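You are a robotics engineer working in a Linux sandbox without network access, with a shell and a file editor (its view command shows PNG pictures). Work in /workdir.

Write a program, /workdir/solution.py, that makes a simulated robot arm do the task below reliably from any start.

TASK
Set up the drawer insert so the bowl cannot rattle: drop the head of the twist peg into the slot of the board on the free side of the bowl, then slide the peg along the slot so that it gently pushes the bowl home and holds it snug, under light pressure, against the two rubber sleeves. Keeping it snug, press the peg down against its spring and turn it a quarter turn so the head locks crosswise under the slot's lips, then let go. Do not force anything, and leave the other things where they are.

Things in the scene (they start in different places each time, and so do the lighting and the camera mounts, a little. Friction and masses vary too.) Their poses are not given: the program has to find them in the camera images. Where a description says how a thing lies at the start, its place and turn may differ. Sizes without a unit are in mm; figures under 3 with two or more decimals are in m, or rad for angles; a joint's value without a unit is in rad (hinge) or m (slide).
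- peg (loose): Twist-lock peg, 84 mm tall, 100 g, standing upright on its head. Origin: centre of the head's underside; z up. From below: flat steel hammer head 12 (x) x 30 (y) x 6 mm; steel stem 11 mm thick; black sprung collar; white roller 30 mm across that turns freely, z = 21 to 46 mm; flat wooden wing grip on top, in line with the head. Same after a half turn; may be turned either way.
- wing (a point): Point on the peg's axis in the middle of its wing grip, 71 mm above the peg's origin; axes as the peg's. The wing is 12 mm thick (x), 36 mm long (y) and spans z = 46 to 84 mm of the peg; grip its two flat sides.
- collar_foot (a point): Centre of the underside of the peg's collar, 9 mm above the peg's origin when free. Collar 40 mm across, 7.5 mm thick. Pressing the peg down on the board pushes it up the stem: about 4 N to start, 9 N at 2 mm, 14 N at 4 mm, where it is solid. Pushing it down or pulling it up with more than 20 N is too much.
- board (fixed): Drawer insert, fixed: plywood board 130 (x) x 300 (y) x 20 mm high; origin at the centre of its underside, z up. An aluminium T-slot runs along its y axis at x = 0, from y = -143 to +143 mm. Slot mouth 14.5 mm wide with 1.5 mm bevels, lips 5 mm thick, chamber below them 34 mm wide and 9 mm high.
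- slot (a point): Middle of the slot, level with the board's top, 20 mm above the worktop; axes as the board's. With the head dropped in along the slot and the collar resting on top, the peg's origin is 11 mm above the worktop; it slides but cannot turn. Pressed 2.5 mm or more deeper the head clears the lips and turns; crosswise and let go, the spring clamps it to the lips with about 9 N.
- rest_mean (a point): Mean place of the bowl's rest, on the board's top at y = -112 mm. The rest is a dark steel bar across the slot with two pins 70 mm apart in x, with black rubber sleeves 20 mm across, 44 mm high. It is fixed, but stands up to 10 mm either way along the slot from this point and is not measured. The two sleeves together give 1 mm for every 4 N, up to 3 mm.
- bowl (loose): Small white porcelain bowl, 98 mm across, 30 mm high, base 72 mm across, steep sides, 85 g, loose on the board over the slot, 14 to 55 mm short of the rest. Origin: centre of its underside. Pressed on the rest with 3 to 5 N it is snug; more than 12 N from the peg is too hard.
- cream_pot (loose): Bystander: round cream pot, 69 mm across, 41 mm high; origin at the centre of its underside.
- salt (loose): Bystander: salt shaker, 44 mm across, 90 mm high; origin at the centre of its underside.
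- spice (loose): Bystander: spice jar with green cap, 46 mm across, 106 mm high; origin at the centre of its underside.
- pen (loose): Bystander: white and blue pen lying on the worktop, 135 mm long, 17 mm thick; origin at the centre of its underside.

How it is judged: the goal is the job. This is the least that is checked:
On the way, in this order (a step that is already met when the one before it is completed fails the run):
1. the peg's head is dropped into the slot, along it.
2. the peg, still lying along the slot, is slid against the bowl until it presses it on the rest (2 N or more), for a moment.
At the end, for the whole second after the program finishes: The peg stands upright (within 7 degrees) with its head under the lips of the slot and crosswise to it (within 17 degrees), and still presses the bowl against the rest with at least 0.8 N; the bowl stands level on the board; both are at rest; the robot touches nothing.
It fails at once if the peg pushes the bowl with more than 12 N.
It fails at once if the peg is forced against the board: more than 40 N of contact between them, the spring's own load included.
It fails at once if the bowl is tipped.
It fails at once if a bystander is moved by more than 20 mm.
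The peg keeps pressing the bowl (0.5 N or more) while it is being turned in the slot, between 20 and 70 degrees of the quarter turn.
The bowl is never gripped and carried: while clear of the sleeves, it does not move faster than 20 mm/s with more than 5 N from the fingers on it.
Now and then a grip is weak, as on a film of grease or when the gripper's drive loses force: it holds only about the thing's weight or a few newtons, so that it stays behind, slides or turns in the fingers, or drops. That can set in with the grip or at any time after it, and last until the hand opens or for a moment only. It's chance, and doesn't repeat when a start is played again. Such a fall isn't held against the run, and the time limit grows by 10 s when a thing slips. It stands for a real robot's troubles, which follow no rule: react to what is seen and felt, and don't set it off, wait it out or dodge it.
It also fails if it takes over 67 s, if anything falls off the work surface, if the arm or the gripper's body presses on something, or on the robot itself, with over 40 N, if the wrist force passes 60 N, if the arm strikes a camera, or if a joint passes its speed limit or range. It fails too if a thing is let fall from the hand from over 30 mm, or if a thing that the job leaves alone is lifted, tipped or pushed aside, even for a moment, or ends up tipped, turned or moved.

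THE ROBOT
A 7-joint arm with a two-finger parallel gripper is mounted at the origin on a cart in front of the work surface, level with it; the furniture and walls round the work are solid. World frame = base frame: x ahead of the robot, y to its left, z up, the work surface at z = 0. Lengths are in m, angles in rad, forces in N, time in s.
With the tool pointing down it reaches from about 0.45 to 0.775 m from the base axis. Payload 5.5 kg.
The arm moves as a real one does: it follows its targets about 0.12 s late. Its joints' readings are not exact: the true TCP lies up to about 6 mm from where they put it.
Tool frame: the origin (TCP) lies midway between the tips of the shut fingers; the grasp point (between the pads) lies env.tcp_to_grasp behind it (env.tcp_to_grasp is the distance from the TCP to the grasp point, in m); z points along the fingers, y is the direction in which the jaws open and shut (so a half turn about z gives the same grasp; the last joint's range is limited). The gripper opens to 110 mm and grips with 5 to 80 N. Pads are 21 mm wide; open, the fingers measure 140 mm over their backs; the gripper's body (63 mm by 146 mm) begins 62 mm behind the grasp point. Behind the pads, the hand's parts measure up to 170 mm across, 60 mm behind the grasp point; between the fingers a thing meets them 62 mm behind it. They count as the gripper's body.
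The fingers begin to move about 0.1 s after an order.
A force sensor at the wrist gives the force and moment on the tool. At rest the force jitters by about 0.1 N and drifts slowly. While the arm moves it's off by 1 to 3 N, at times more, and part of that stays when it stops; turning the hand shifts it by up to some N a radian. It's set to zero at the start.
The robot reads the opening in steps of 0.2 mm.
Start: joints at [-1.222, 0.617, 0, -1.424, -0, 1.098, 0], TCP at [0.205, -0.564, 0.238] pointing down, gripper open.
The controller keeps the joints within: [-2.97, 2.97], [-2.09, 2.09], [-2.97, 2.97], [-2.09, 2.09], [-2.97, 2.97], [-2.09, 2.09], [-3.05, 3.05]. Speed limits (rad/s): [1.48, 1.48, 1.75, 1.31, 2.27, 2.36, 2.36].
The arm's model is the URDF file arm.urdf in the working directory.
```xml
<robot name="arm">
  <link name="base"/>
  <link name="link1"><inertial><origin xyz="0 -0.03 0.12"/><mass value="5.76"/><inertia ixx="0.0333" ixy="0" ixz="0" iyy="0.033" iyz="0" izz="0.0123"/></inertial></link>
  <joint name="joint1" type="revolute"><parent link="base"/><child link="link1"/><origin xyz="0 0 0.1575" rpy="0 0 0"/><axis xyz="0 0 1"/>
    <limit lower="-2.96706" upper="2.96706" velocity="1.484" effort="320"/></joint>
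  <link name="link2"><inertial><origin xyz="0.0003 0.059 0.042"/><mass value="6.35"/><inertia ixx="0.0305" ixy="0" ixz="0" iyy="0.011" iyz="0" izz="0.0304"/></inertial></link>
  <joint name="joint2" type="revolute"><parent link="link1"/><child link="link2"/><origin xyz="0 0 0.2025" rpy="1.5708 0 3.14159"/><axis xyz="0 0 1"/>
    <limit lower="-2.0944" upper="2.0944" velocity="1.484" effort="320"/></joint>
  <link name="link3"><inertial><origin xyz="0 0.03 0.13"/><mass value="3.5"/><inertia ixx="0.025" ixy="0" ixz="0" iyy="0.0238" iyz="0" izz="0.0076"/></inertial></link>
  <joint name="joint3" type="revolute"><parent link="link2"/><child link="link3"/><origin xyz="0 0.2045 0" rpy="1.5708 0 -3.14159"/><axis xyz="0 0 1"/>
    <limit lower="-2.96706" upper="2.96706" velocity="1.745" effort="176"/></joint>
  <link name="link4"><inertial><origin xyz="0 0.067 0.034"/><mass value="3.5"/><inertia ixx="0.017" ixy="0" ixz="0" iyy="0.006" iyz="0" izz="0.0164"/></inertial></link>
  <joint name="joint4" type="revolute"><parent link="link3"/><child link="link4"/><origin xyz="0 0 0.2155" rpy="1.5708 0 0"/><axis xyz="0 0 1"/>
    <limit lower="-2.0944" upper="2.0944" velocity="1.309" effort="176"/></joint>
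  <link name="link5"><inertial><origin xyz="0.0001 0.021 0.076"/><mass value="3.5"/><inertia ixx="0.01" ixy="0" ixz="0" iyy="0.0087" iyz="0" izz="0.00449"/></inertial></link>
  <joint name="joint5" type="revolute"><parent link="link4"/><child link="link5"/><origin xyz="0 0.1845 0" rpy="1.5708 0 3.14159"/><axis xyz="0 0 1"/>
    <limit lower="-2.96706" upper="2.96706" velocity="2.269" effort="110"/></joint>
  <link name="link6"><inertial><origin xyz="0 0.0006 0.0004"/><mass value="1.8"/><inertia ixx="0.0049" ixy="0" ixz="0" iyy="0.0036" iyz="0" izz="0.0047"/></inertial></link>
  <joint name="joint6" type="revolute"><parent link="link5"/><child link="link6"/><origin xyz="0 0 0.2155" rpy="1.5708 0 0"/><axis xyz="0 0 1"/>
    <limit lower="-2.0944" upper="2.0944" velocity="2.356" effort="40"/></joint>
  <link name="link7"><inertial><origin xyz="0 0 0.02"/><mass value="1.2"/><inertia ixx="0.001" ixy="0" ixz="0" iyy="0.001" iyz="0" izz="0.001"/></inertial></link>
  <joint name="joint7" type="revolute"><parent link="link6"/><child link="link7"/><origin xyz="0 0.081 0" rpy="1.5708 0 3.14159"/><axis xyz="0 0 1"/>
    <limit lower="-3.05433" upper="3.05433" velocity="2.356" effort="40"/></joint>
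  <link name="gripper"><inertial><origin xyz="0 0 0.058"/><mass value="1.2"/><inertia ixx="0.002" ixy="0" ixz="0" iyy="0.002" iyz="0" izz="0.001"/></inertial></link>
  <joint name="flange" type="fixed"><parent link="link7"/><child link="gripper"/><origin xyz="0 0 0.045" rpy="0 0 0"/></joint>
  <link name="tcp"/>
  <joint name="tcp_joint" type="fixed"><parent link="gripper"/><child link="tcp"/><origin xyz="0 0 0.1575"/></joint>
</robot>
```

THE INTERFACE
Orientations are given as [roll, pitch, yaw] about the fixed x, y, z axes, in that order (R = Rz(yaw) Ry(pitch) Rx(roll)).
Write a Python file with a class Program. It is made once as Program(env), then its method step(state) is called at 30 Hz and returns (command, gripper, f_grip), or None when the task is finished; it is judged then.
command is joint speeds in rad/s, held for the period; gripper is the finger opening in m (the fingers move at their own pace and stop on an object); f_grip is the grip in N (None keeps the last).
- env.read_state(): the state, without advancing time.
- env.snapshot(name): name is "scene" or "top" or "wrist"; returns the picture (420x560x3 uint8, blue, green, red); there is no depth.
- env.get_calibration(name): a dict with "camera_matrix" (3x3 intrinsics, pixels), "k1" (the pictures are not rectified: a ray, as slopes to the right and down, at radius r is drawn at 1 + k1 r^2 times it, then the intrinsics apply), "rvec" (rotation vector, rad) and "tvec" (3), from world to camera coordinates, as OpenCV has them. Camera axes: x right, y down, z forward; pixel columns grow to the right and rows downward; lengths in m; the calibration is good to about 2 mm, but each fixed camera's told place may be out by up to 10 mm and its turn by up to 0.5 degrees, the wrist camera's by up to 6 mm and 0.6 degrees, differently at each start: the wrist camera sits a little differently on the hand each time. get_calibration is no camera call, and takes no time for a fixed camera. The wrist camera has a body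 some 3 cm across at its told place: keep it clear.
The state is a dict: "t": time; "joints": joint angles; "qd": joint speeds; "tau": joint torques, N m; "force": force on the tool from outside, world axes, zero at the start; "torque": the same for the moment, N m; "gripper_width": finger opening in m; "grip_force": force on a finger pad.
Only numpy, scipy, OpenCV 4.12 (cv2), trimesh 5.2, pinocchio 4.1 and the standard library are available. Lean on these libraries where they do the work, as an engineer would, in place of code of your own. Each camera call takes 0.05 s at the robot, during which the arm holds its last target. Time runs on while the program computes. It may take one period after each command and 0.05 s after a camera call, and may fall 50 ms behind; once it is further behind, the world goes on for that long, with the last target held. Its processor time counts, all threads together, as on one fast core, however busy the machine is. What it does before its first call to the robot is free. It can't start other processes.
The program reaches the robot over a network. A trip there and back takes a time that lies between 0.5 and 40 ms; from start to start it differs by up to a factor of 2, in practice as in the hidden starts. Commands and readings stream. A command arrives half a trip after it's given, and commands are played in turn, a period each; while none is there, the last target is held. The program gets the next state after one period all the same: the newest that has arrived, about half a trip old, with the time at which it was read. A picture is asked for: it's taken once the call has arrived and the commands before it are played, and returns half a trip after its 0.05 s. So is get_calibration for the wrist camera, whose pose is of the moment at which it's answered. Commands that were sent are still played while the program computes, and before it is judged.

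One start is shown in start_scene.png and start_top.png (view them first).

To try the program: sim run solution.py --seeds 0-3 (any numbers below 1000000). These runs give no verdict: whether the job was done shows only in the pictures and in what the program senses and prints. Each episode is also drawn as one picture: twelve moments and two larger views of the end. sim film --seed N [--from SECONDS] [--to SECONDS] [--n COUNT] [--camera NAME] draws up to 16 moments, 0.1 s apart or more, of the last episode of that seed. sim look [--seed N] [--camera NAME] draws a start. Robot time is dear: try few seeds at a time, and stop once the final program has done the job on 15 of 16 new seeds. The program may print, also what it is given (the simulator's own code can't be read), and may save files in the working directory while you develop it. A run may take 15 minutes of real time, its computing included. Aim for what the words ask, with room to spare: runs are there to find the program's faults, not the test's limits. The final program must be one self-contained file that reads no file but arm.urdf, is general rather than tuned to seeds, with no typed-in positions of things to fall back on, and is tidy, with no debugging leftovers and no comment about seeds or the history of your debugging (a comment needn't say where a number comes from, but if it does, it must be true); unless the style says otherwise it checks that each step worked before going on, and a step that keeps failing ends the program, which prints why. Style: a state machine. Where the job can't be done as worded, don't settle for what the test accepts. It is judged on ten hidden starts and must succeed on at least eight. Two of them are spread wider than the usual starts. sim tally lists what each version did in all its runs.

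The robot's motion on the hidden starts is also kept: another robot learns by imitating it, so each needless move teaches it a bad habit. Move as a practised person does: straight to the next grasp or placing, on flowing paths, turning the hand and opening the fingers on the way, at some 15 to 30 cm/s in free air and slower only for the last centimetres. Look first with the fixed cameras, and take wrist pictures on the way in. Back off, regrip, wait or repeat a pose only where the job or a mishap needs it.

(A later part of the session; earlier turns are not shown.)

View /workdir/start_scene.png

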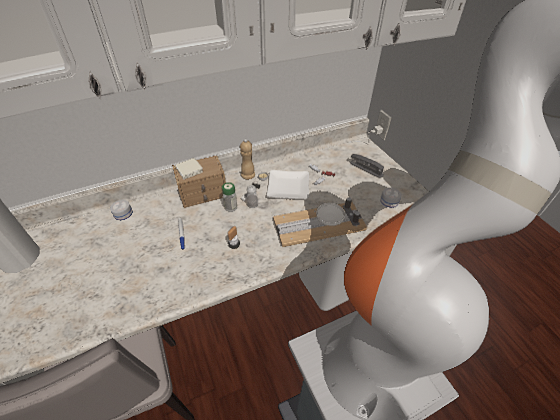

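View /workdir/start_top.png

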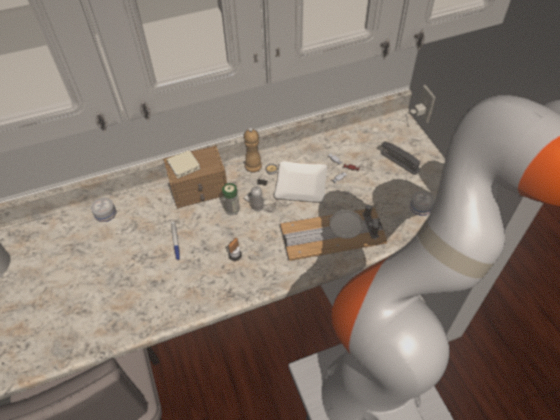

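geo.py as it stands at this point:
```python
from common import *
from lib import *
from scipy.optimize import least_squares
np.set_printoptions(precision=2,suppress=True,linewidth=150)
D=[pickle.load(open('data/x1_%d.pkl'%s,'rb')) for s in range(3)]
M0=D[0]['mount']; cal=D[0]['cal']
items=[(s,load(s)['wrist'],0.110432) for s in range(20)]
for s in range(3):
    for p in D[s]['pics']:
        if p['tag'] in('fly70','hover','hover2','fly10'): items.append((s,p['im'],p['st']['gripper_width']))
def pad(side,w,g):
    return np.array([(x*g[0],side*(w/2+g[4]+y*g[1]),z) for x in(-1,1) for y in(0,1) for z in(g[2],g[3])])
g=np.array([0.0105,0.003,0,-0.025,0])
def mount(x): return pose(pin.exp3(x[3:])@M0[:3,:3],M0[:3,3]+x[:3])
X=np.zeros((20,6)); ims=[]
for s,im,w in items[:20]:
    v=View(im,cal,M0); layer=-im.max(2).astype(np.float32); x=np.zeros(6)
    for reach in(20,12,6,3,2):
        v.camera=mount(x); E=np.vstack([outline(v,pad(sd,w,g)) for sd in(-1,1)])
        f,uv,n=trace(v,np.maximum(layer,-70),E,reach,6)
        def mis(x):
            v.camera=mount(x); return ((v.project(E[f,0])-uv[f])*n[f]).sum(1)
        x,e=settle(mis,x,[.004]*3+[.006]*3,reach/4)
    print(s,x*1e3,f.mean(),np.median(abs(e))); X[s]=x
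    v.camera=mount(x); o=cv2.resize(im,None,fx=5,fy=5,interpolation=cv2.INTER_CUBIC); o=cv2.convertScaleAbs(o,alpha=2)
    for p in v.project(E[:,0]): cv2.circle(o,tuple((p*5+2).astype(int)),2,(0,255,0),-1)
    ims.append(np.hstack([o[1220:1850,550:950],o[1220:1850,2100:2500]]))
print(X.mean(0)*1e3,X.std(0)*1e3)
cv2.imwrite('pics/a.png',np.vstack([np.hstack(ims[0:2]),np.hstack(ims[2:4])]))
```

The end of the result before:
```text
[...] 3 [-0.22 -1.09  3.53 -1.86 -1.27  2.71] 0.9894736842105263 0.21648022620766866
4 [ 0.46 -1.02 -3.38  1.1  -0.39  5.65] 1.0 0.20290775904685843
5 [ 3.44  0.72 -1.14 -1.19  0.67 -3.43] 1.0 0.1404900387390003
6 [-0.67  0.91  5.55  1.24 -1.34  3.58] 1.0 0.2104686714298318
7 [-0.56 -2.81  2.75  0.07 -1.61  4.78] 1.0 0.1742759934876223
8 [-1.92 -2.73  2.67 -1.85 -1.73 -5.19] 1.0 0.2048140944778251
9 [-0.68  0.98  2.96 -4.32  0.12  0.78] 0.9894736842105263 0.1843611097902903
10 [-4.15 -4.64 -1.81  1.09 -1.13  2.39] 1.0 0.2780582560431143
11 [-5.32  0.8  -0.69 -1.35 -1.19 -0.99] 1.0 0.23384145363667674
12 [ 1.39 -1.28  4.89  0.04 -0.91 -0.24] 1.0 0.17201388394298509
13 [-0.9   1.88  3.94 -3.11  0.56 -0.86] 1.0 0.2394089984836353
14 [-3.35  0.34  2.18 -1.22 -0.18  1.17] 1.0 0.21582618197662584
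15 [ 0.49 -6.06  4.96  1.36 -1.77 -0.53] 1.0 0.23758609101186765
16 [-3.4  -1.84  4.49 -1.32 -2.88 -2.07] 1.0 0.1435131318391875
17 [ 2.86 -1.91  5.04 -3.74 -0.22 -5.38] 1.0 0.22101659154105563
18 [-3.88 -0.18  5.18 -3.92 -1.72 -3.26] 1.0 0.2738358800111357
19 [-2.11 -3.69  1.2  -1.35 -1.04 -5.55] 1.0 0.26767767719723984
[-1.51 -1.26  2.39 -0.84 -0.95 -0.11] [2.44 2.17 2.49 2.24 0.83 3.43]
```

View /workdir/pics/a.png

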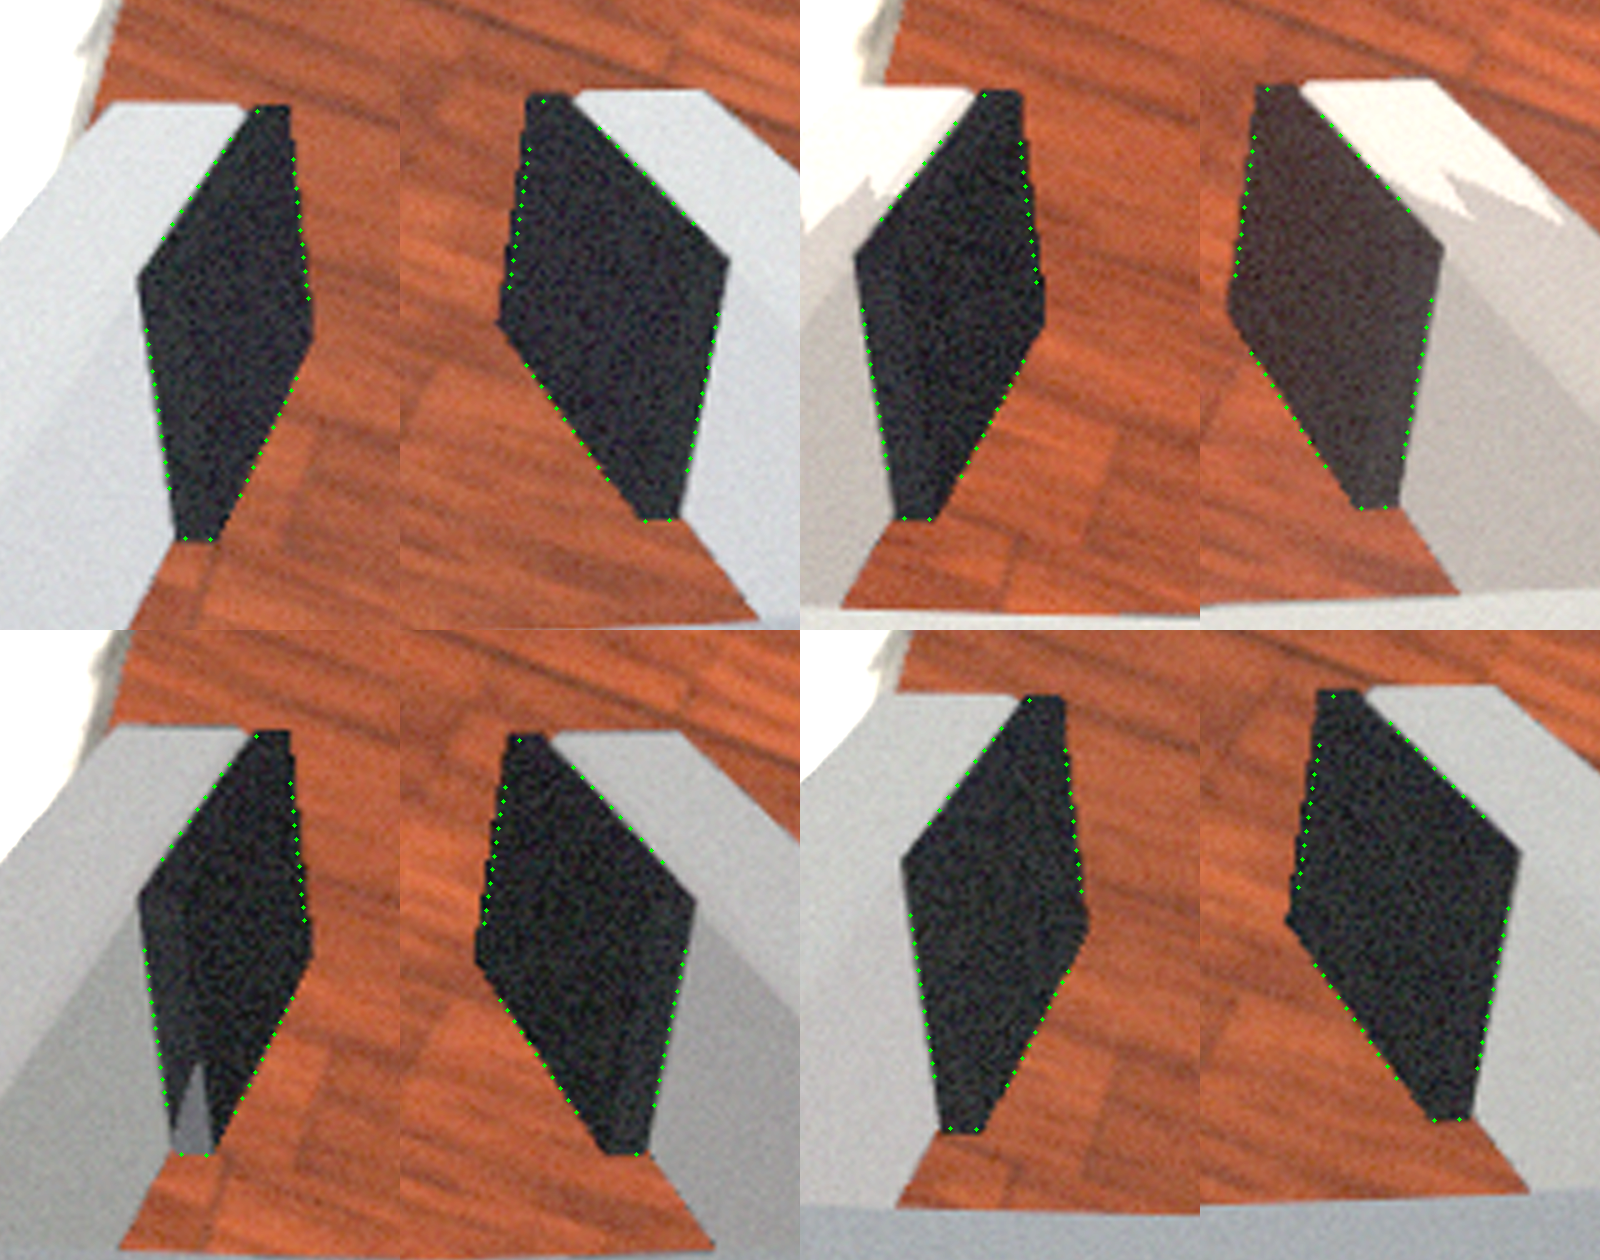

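```bash
cd /workdir; cat > geo2.py <<'E'
exec(open('geo.py').read().split('X=np.zeros')[0])
# g: halfx, thick, ztip, ztop, woff, bodyx, bodyz, focal scale, k1
g=np.array([0.0105,0.003,0,-0.025,0,-0.0315,-0.0915,0,0])
X=np.zeros((20,6))
def model(w,g,v,hull=None):
    pts=[pad(sd,w,g) for sd in(-1,1)]
    if hull is None: hull=[cv2.convexHull(v.project(p).astype(np.float32)).shape and cv2.convexHull(v.project(p).astype(np.float32),returnPoints=False).ravel() for p in pts]
    E=[segment(p[i],p[j],8 if norm(p[i]-p[j])>0.01 else 3,0.2) for p,h in zip(pts,hull) for i,j in zip(h,np.roll(h,-1))]
    return np.vstack(E),segment([g[5],0.04,g[6]],[g[5],-0.025,g[6]],30,0),hull
V=[View(im,cal,M0) for s,im,w in items]
f0=V[0].focal.copy(); k0=V[0].k1
def setv(v,x,g): v.camera=mount(x); v.focal=f0*(1+g[7]); v.k1=k0+g[8]
for (s,im,w),v in zip(items[:20],V):
    layer=-im.max(2).astype(np.float32); x=np.zeros(6)
    for reach in(20,12,6,3,2):
        v.camera=mount(x); E=np.vstack([outline(v,pad(sd,w,g)) for sd in(-1,1)])
        f,uv,n=trace(v,np.maximum(layer,-70),E,reach,6)
        def mis(x):
            v.camera=mount(x); return ((v.project(E[f,0])-uv[f])*n[f]).sum(1)
        x,e=settle(mis,x,[.004]*3+[.006]*3,reach/4)
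    X[s]=x
for reach,rb in((4,14),(3,6),(2,3)):
    obs=[]
    for (s,im,w),v in zip(items,V):
        setv(v,X[s],g); E,B,h=model(w,g,v)
        f,uv,n=trace(v,-np.minimum(im.max(2),90).astype(np.float32),E,reach,8)
        fb,uvb,nb=trace(v,-v.warm,B,rb,0.3)
        if w<0.1 or len(obs)>=20: fb,uvb,nb=trace(v,-im[...,1].astype(np.float32),B,rb,25)
        else:
            fb,uvb,nb=trace(v,im[...,0].astype(np.float32),B,rb,18)
        obs.append((h,f,uv,n,fb,uvb,nb))
    def res(p,show=False):
        gg=p[:9]*1e-3; XX=p[9:].reshape(20,6)*1e-3; r=[]
        for (s,im,w),v,(h,f,uv,n,fb,uvb,nb) in zip(items,V,obs):
            setv(v,XX[s],gg); E,B,_=model(w,gg,v,h)
            r+=[((v.project(E[f,0])-uv[f])*n[f]).sum(1),((v.project(B[fb,0])-uvb[fb])*nb[fb]).sum(1)]
            if show: print(s,w,f.sum(),fb.sum(),np.median(abs(r[-2])).round(2),np.median(abs(r[-1])).round(2))
        r+=[(XX/([.003]*3+[.004]*3)).ravel()*0.3,[gg[2]*1e5,gg[7]*1e4*FIX,gg[8]*1e4*FIX]]
        return np.concatenate(r)
    FIX=1
    sol=least_squares(res,np.r_[g,X.ravel()]*1e3,loss='soft_l1',f_scale=0.3,max_nfev=12)
    g=sol.x[:9]*1e-3; X=sol.x[9:].reshape(20,6)*1e-3; print(g*1e3,sol.cost)
res(sol.x,True); print(X*1e3); print(X.mean(0)*1e3,X.std(0)*1e3)
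pickle.dump((g,X),open('data/geo.pkl','wb'))
E
time python geo2.py
```

```text
[ 10.44   2.91   0.01 -26.5   -0.21 -31.5  -91.5   -0.17  -0.01] 55.73942536021409
[ 10.46   2.92  -0.   -26.51  -0.15 -31.5  -91.5    0.46  -0.  ] 49.609383505256
[ 10.47   2.92   0.   -26.49  -0.12 -31.5  -91.5    0.02  -0.  ] 45.3377553762173
0 0.110432 76 0 0.13 nan
1 0.110432 76 0 0.11 nan
2 0.110432 76 0 0.09 nan
3 0.110432 76 0 0.11 nan
4 0.110432 76 0 0.09 nan
5 0.110432 76 0 0.11 nan
6 0.110432 76 0 0.09 nan
7 0.110432 76 0 0.11 nan
8 0.110432 76 0 0.08 nan
9 0.110432 76 0 0.13 nan
10 0.110432 76 0 0.17 nan
11 0.110432 76 0 0.11 nan
12 0.110432 76 0 0.1 nan
13 0.110432 76 0 0.1 nan
14 0.110432 76 0 0.1 nan
15 0.110432 76 0 0.14 nan
16 0.110432 76 0 0.1 nan
17 0.110432 76 0 0.1 nan
18 0.110432 76 0 0.09 nan
19 0.110432 76 0 0.11 nan
0 0.110026 76 0 0.13 nan
0 0.049938 76 0 0.26 nan
0 0.049938 76 0 0.24 nan
0 0.049938 76 0 0.31 nan
1 0.110026 76 0 0.13 nan
1 0.049938 76 0 0.11 nan
1 0.049938 76 0 0.11 nan
1 0.049938 76 0 0.08 nan
2 0.110026 76 0 0.15 nan
2 0.049938 76 0 0.09 nan
2 0.049938 76 0 0.09 nan
2 0.049938 76 0 0.11 nan
[[-3.49  1.36  1.94  4.95 -1.35  4.37]
 [-2.66 -4.59  1.22  3.84 -0.99  2.47]
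 [-4.81 -0.2  -0.47 -3.49 -0.7  -3.8 ]
 [ 0.   -1.13  2.65 -0.92 -1.13  3.64]
 [ 0.74 -1.05 -4.37  1.27 -0.35  5.84]
 [ 3.63  0.69 -2.2  -1.03  0.7  -3.23]
 [-0.41  0.87  4.57  1.72 -1.2   3.97]
 [-0.32 -2.83  1.69 -0.08 -1.52  4.63]
 [-1.68 -2.76  1.64 -2.03 -1.71 -5.39]
 [-0.41  0.92  1.92 -4.08  0.34  1.02]
 [-3.86 -4.65 -2.72  1.89 -0.97  3.28]
 [-5.05  0.75 -1.57 -2.15 -1.03 -1.83]
 [ 1.62 -1.28  3.93  0.79 -0.81  0.31]
 [-0.63  1.82  3.01 -3.46  0.76 -1.3 ]
 [-3.08  0.3   1.28 -0.68 -0.08  1.59]
 [ 0.72 -6.08  3.93  1.48 -1.81 -0.32]
 [-3.14 -1.87  3.42 -1.45 -2.73 -2.31]
 [ 3.16 -1.94  4.05 -3.84 -0.04 -5.59]
 [-3.63 -0.22  4.25 -3.57 -1.64 -2.99]
 [-1.83 -3.71  0.24 -1.49 -0.83 -5.87]]
[-1.26 -1.28  1.42 -0.62 -0.85 -0.08] [2.43 2.19 2.49 2.51 0.86 3.63]
numpy/_core/fromnumeric.py:3860: RuntimeWarning: Mean of empty slice.
  return _methods._mean(a, axis=axis, dtype=dtype,
numpy/_core/_methods.py:144: RuntimeWarning: invalid value encountered in scalar divide
  ret = ret.dtype.type(ret / rcount)

real	0m28.882s
user	0m35.725s
sys	0m0.220s
```

```bash
cd /workdir; cat > geo3.py <<'E'
exec(open('geo.py').read().split('X=np.zeros')[0])
g,X=pickle.load(open('data/geo.pkl','rb'))
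A=[];B=[]
for s in range(20):
    im=items[s][1].astype(float); v=View(items[s][1],cal,mount(X[s]))
    r=[]
    for c0 in (205,390):
        p=im[330:415,c0-8:c0+8,0].mean(1); d=p[2:]-p[:-2]; k=np.argmax(d); row=331+k+0.5*(d[k+1]-d[k-1])/(2*d[k]-d[k-1]-d[k+1])
        P=v.on_plane((c0,row),0); o=v.camera[:3,3]; r.append(row)
        u=(P-o)[[0,2]]; u/=norm(u); n=np.array([u[1],-u[0]]); A.append(n); B.append(n@o[[0,2]])
    print(s,np.round(r,1),X[s]*1e3,np.degrees(np.arctan2(*u)).round(2))
A=np.array(A);B=np.array(B); p=np.linalg.lstsq(A,B,rcond=None)[0]; print(p*1e3,(A@p-B)*1e3)
E
python geo3.py
```

```text
0 [374.1 372.2] [-3.49  1.36  1.94  4.95 -1.35  4.37] 40.99
1 [366.9 365.8] [-2.66 -4.59  1.22  3.84 -0.99  2.47] 40.13
2 [370.1 370.6] [-4.81 -0.2  -0.47 -3.49 -0.7  -3.8 ] 40.64
3 [360.8 359.3] [ 0.   -1.13  2.65 -0.92 -1.13  3.64] 39.21
4 [334.  332.6] [ 0.74 -1.05 -4.37  1.27 -0.35  5.84] 35.63
5 [372.6 360.9] [ 3.63  0.69 -2.2  -1.03  0.7  -3.23] 39.45
6 [369.8 368.1] [-0.41  0.87  4.57  1.72 -1.2   3.97] 40.41
7 [357.9 356.5] [-0.32 -2.83  1.69 -0.08 -1.52  4.63] 38.83
8 [363.7 364.7] [-1.68 -2.76  1.64 -2.03 -1.71 -5.39] 39.79
9 [361.8 361.2] [-0.41  0.92  1.92 -4.08  0.34  1.02] 39.49
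10 [359.9 358.2] [-3.86 -4.65 -2.72  1.89 -0.97  3.28] 39.09
11 [366.5 366.8] [-5.05  0.75 -1.57 -2.15 -1.03 -1.83] 40.15
12 [358.  357.5] [ 1.62 -1.28  3.93  0.79 -0.81  0.31] 38.96
13 [365.8 365.9] [-0.63  1.82  3.01 -3.46  0.76 -1.3 ] 40.12
14 [369.9 368.7] [-3.08  0.3   1.28 -0.68 -0.08  1.59] 40.52
15 [359.8 359.3] [ 0.72 -6.08  3.93  1.48 -1.81 -0.32] 39.15
16 [377.8 378.1] [-3.14 -1.87  3.42 -1.45 -2.73 -2.31] 41.55
17 [351.4 351.8] [ 3.16 -1.94  4.05 -3.84 -0.04 -5.59] 38.11
18 [383.5 383.7] [-3.63 -0.22  4.25 -3.57 -1.64 -2.99] 42.32
19 [362.7 363. ] [-1.83 -3.71  0.24 -1.49 -0.83 -5.87] 39.61
[-29.78 -84.3 ] [ 0.56  0.57  0.55  0.5   0.43  0.41  0.36  0.44 -0.12 -0.14 -7.56 -5.72  0.57  0.61  0.5   0.53  0.5   0.42 -0.09 -0.03  0.12  0.18  0.55  0.5
  0.31  0.27  0.12  0.11  0.33  0.39  0.78  0.76  0.67  0.61  0.03  0.08  0.62  0.63 -0.17 -0.14]
```

```bash
cd /workdir; cat > v1.py <<'E'
exec(open('geo.py').read().split('X=np.zeros')[0])
g,X=pickle.load(open('data/geo.pkl','rb'))
a=Arm(); ims=[]; ims2=[]
for s in range(3):
    for p in D[s]['pics']:
        v=View(p['im'],cal,a.forward(p['st']['joints'])@mount(X[s]))
        if p['tag']=='hover2':
            c=v.project(D[s]['peg'][:3,3]+[0,0,0.05]).astype(int)
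            crop=lambda im:cv2.resize(im[c[1]-75:c[1]+75,c[0]-45:c[0]+45],None,fx=6,fy=6,interpolation=cv2.INTER_CUBIC)
            ims.append(np.vstack([crop(cv2.convertScaleAbs(p['im'],alpha=1.4)),crop(cv2.cvtColor(np.clip(v.warm*200+60,0,255).astype(np.uint8),8))]))
        if p['tag']=='slot':
            ims2.append(np.hstack([cv2.convertScaleAbs(p['im'],alpha=1.4),cv2.cvtColor(np.clip(v.warm*200+60,0,255).astype(np.uint8),8)]))
cv2.imwrite('pics/a.png',np.hstack(ims)); cv2.imwrite('pics/b.png',cv2.resize(np.vstack(ims2),None,fx=1.5,fy=1.5))
E
python v1.py
```

View /workdir/pics/a.png

View /workdir/pics/b.png

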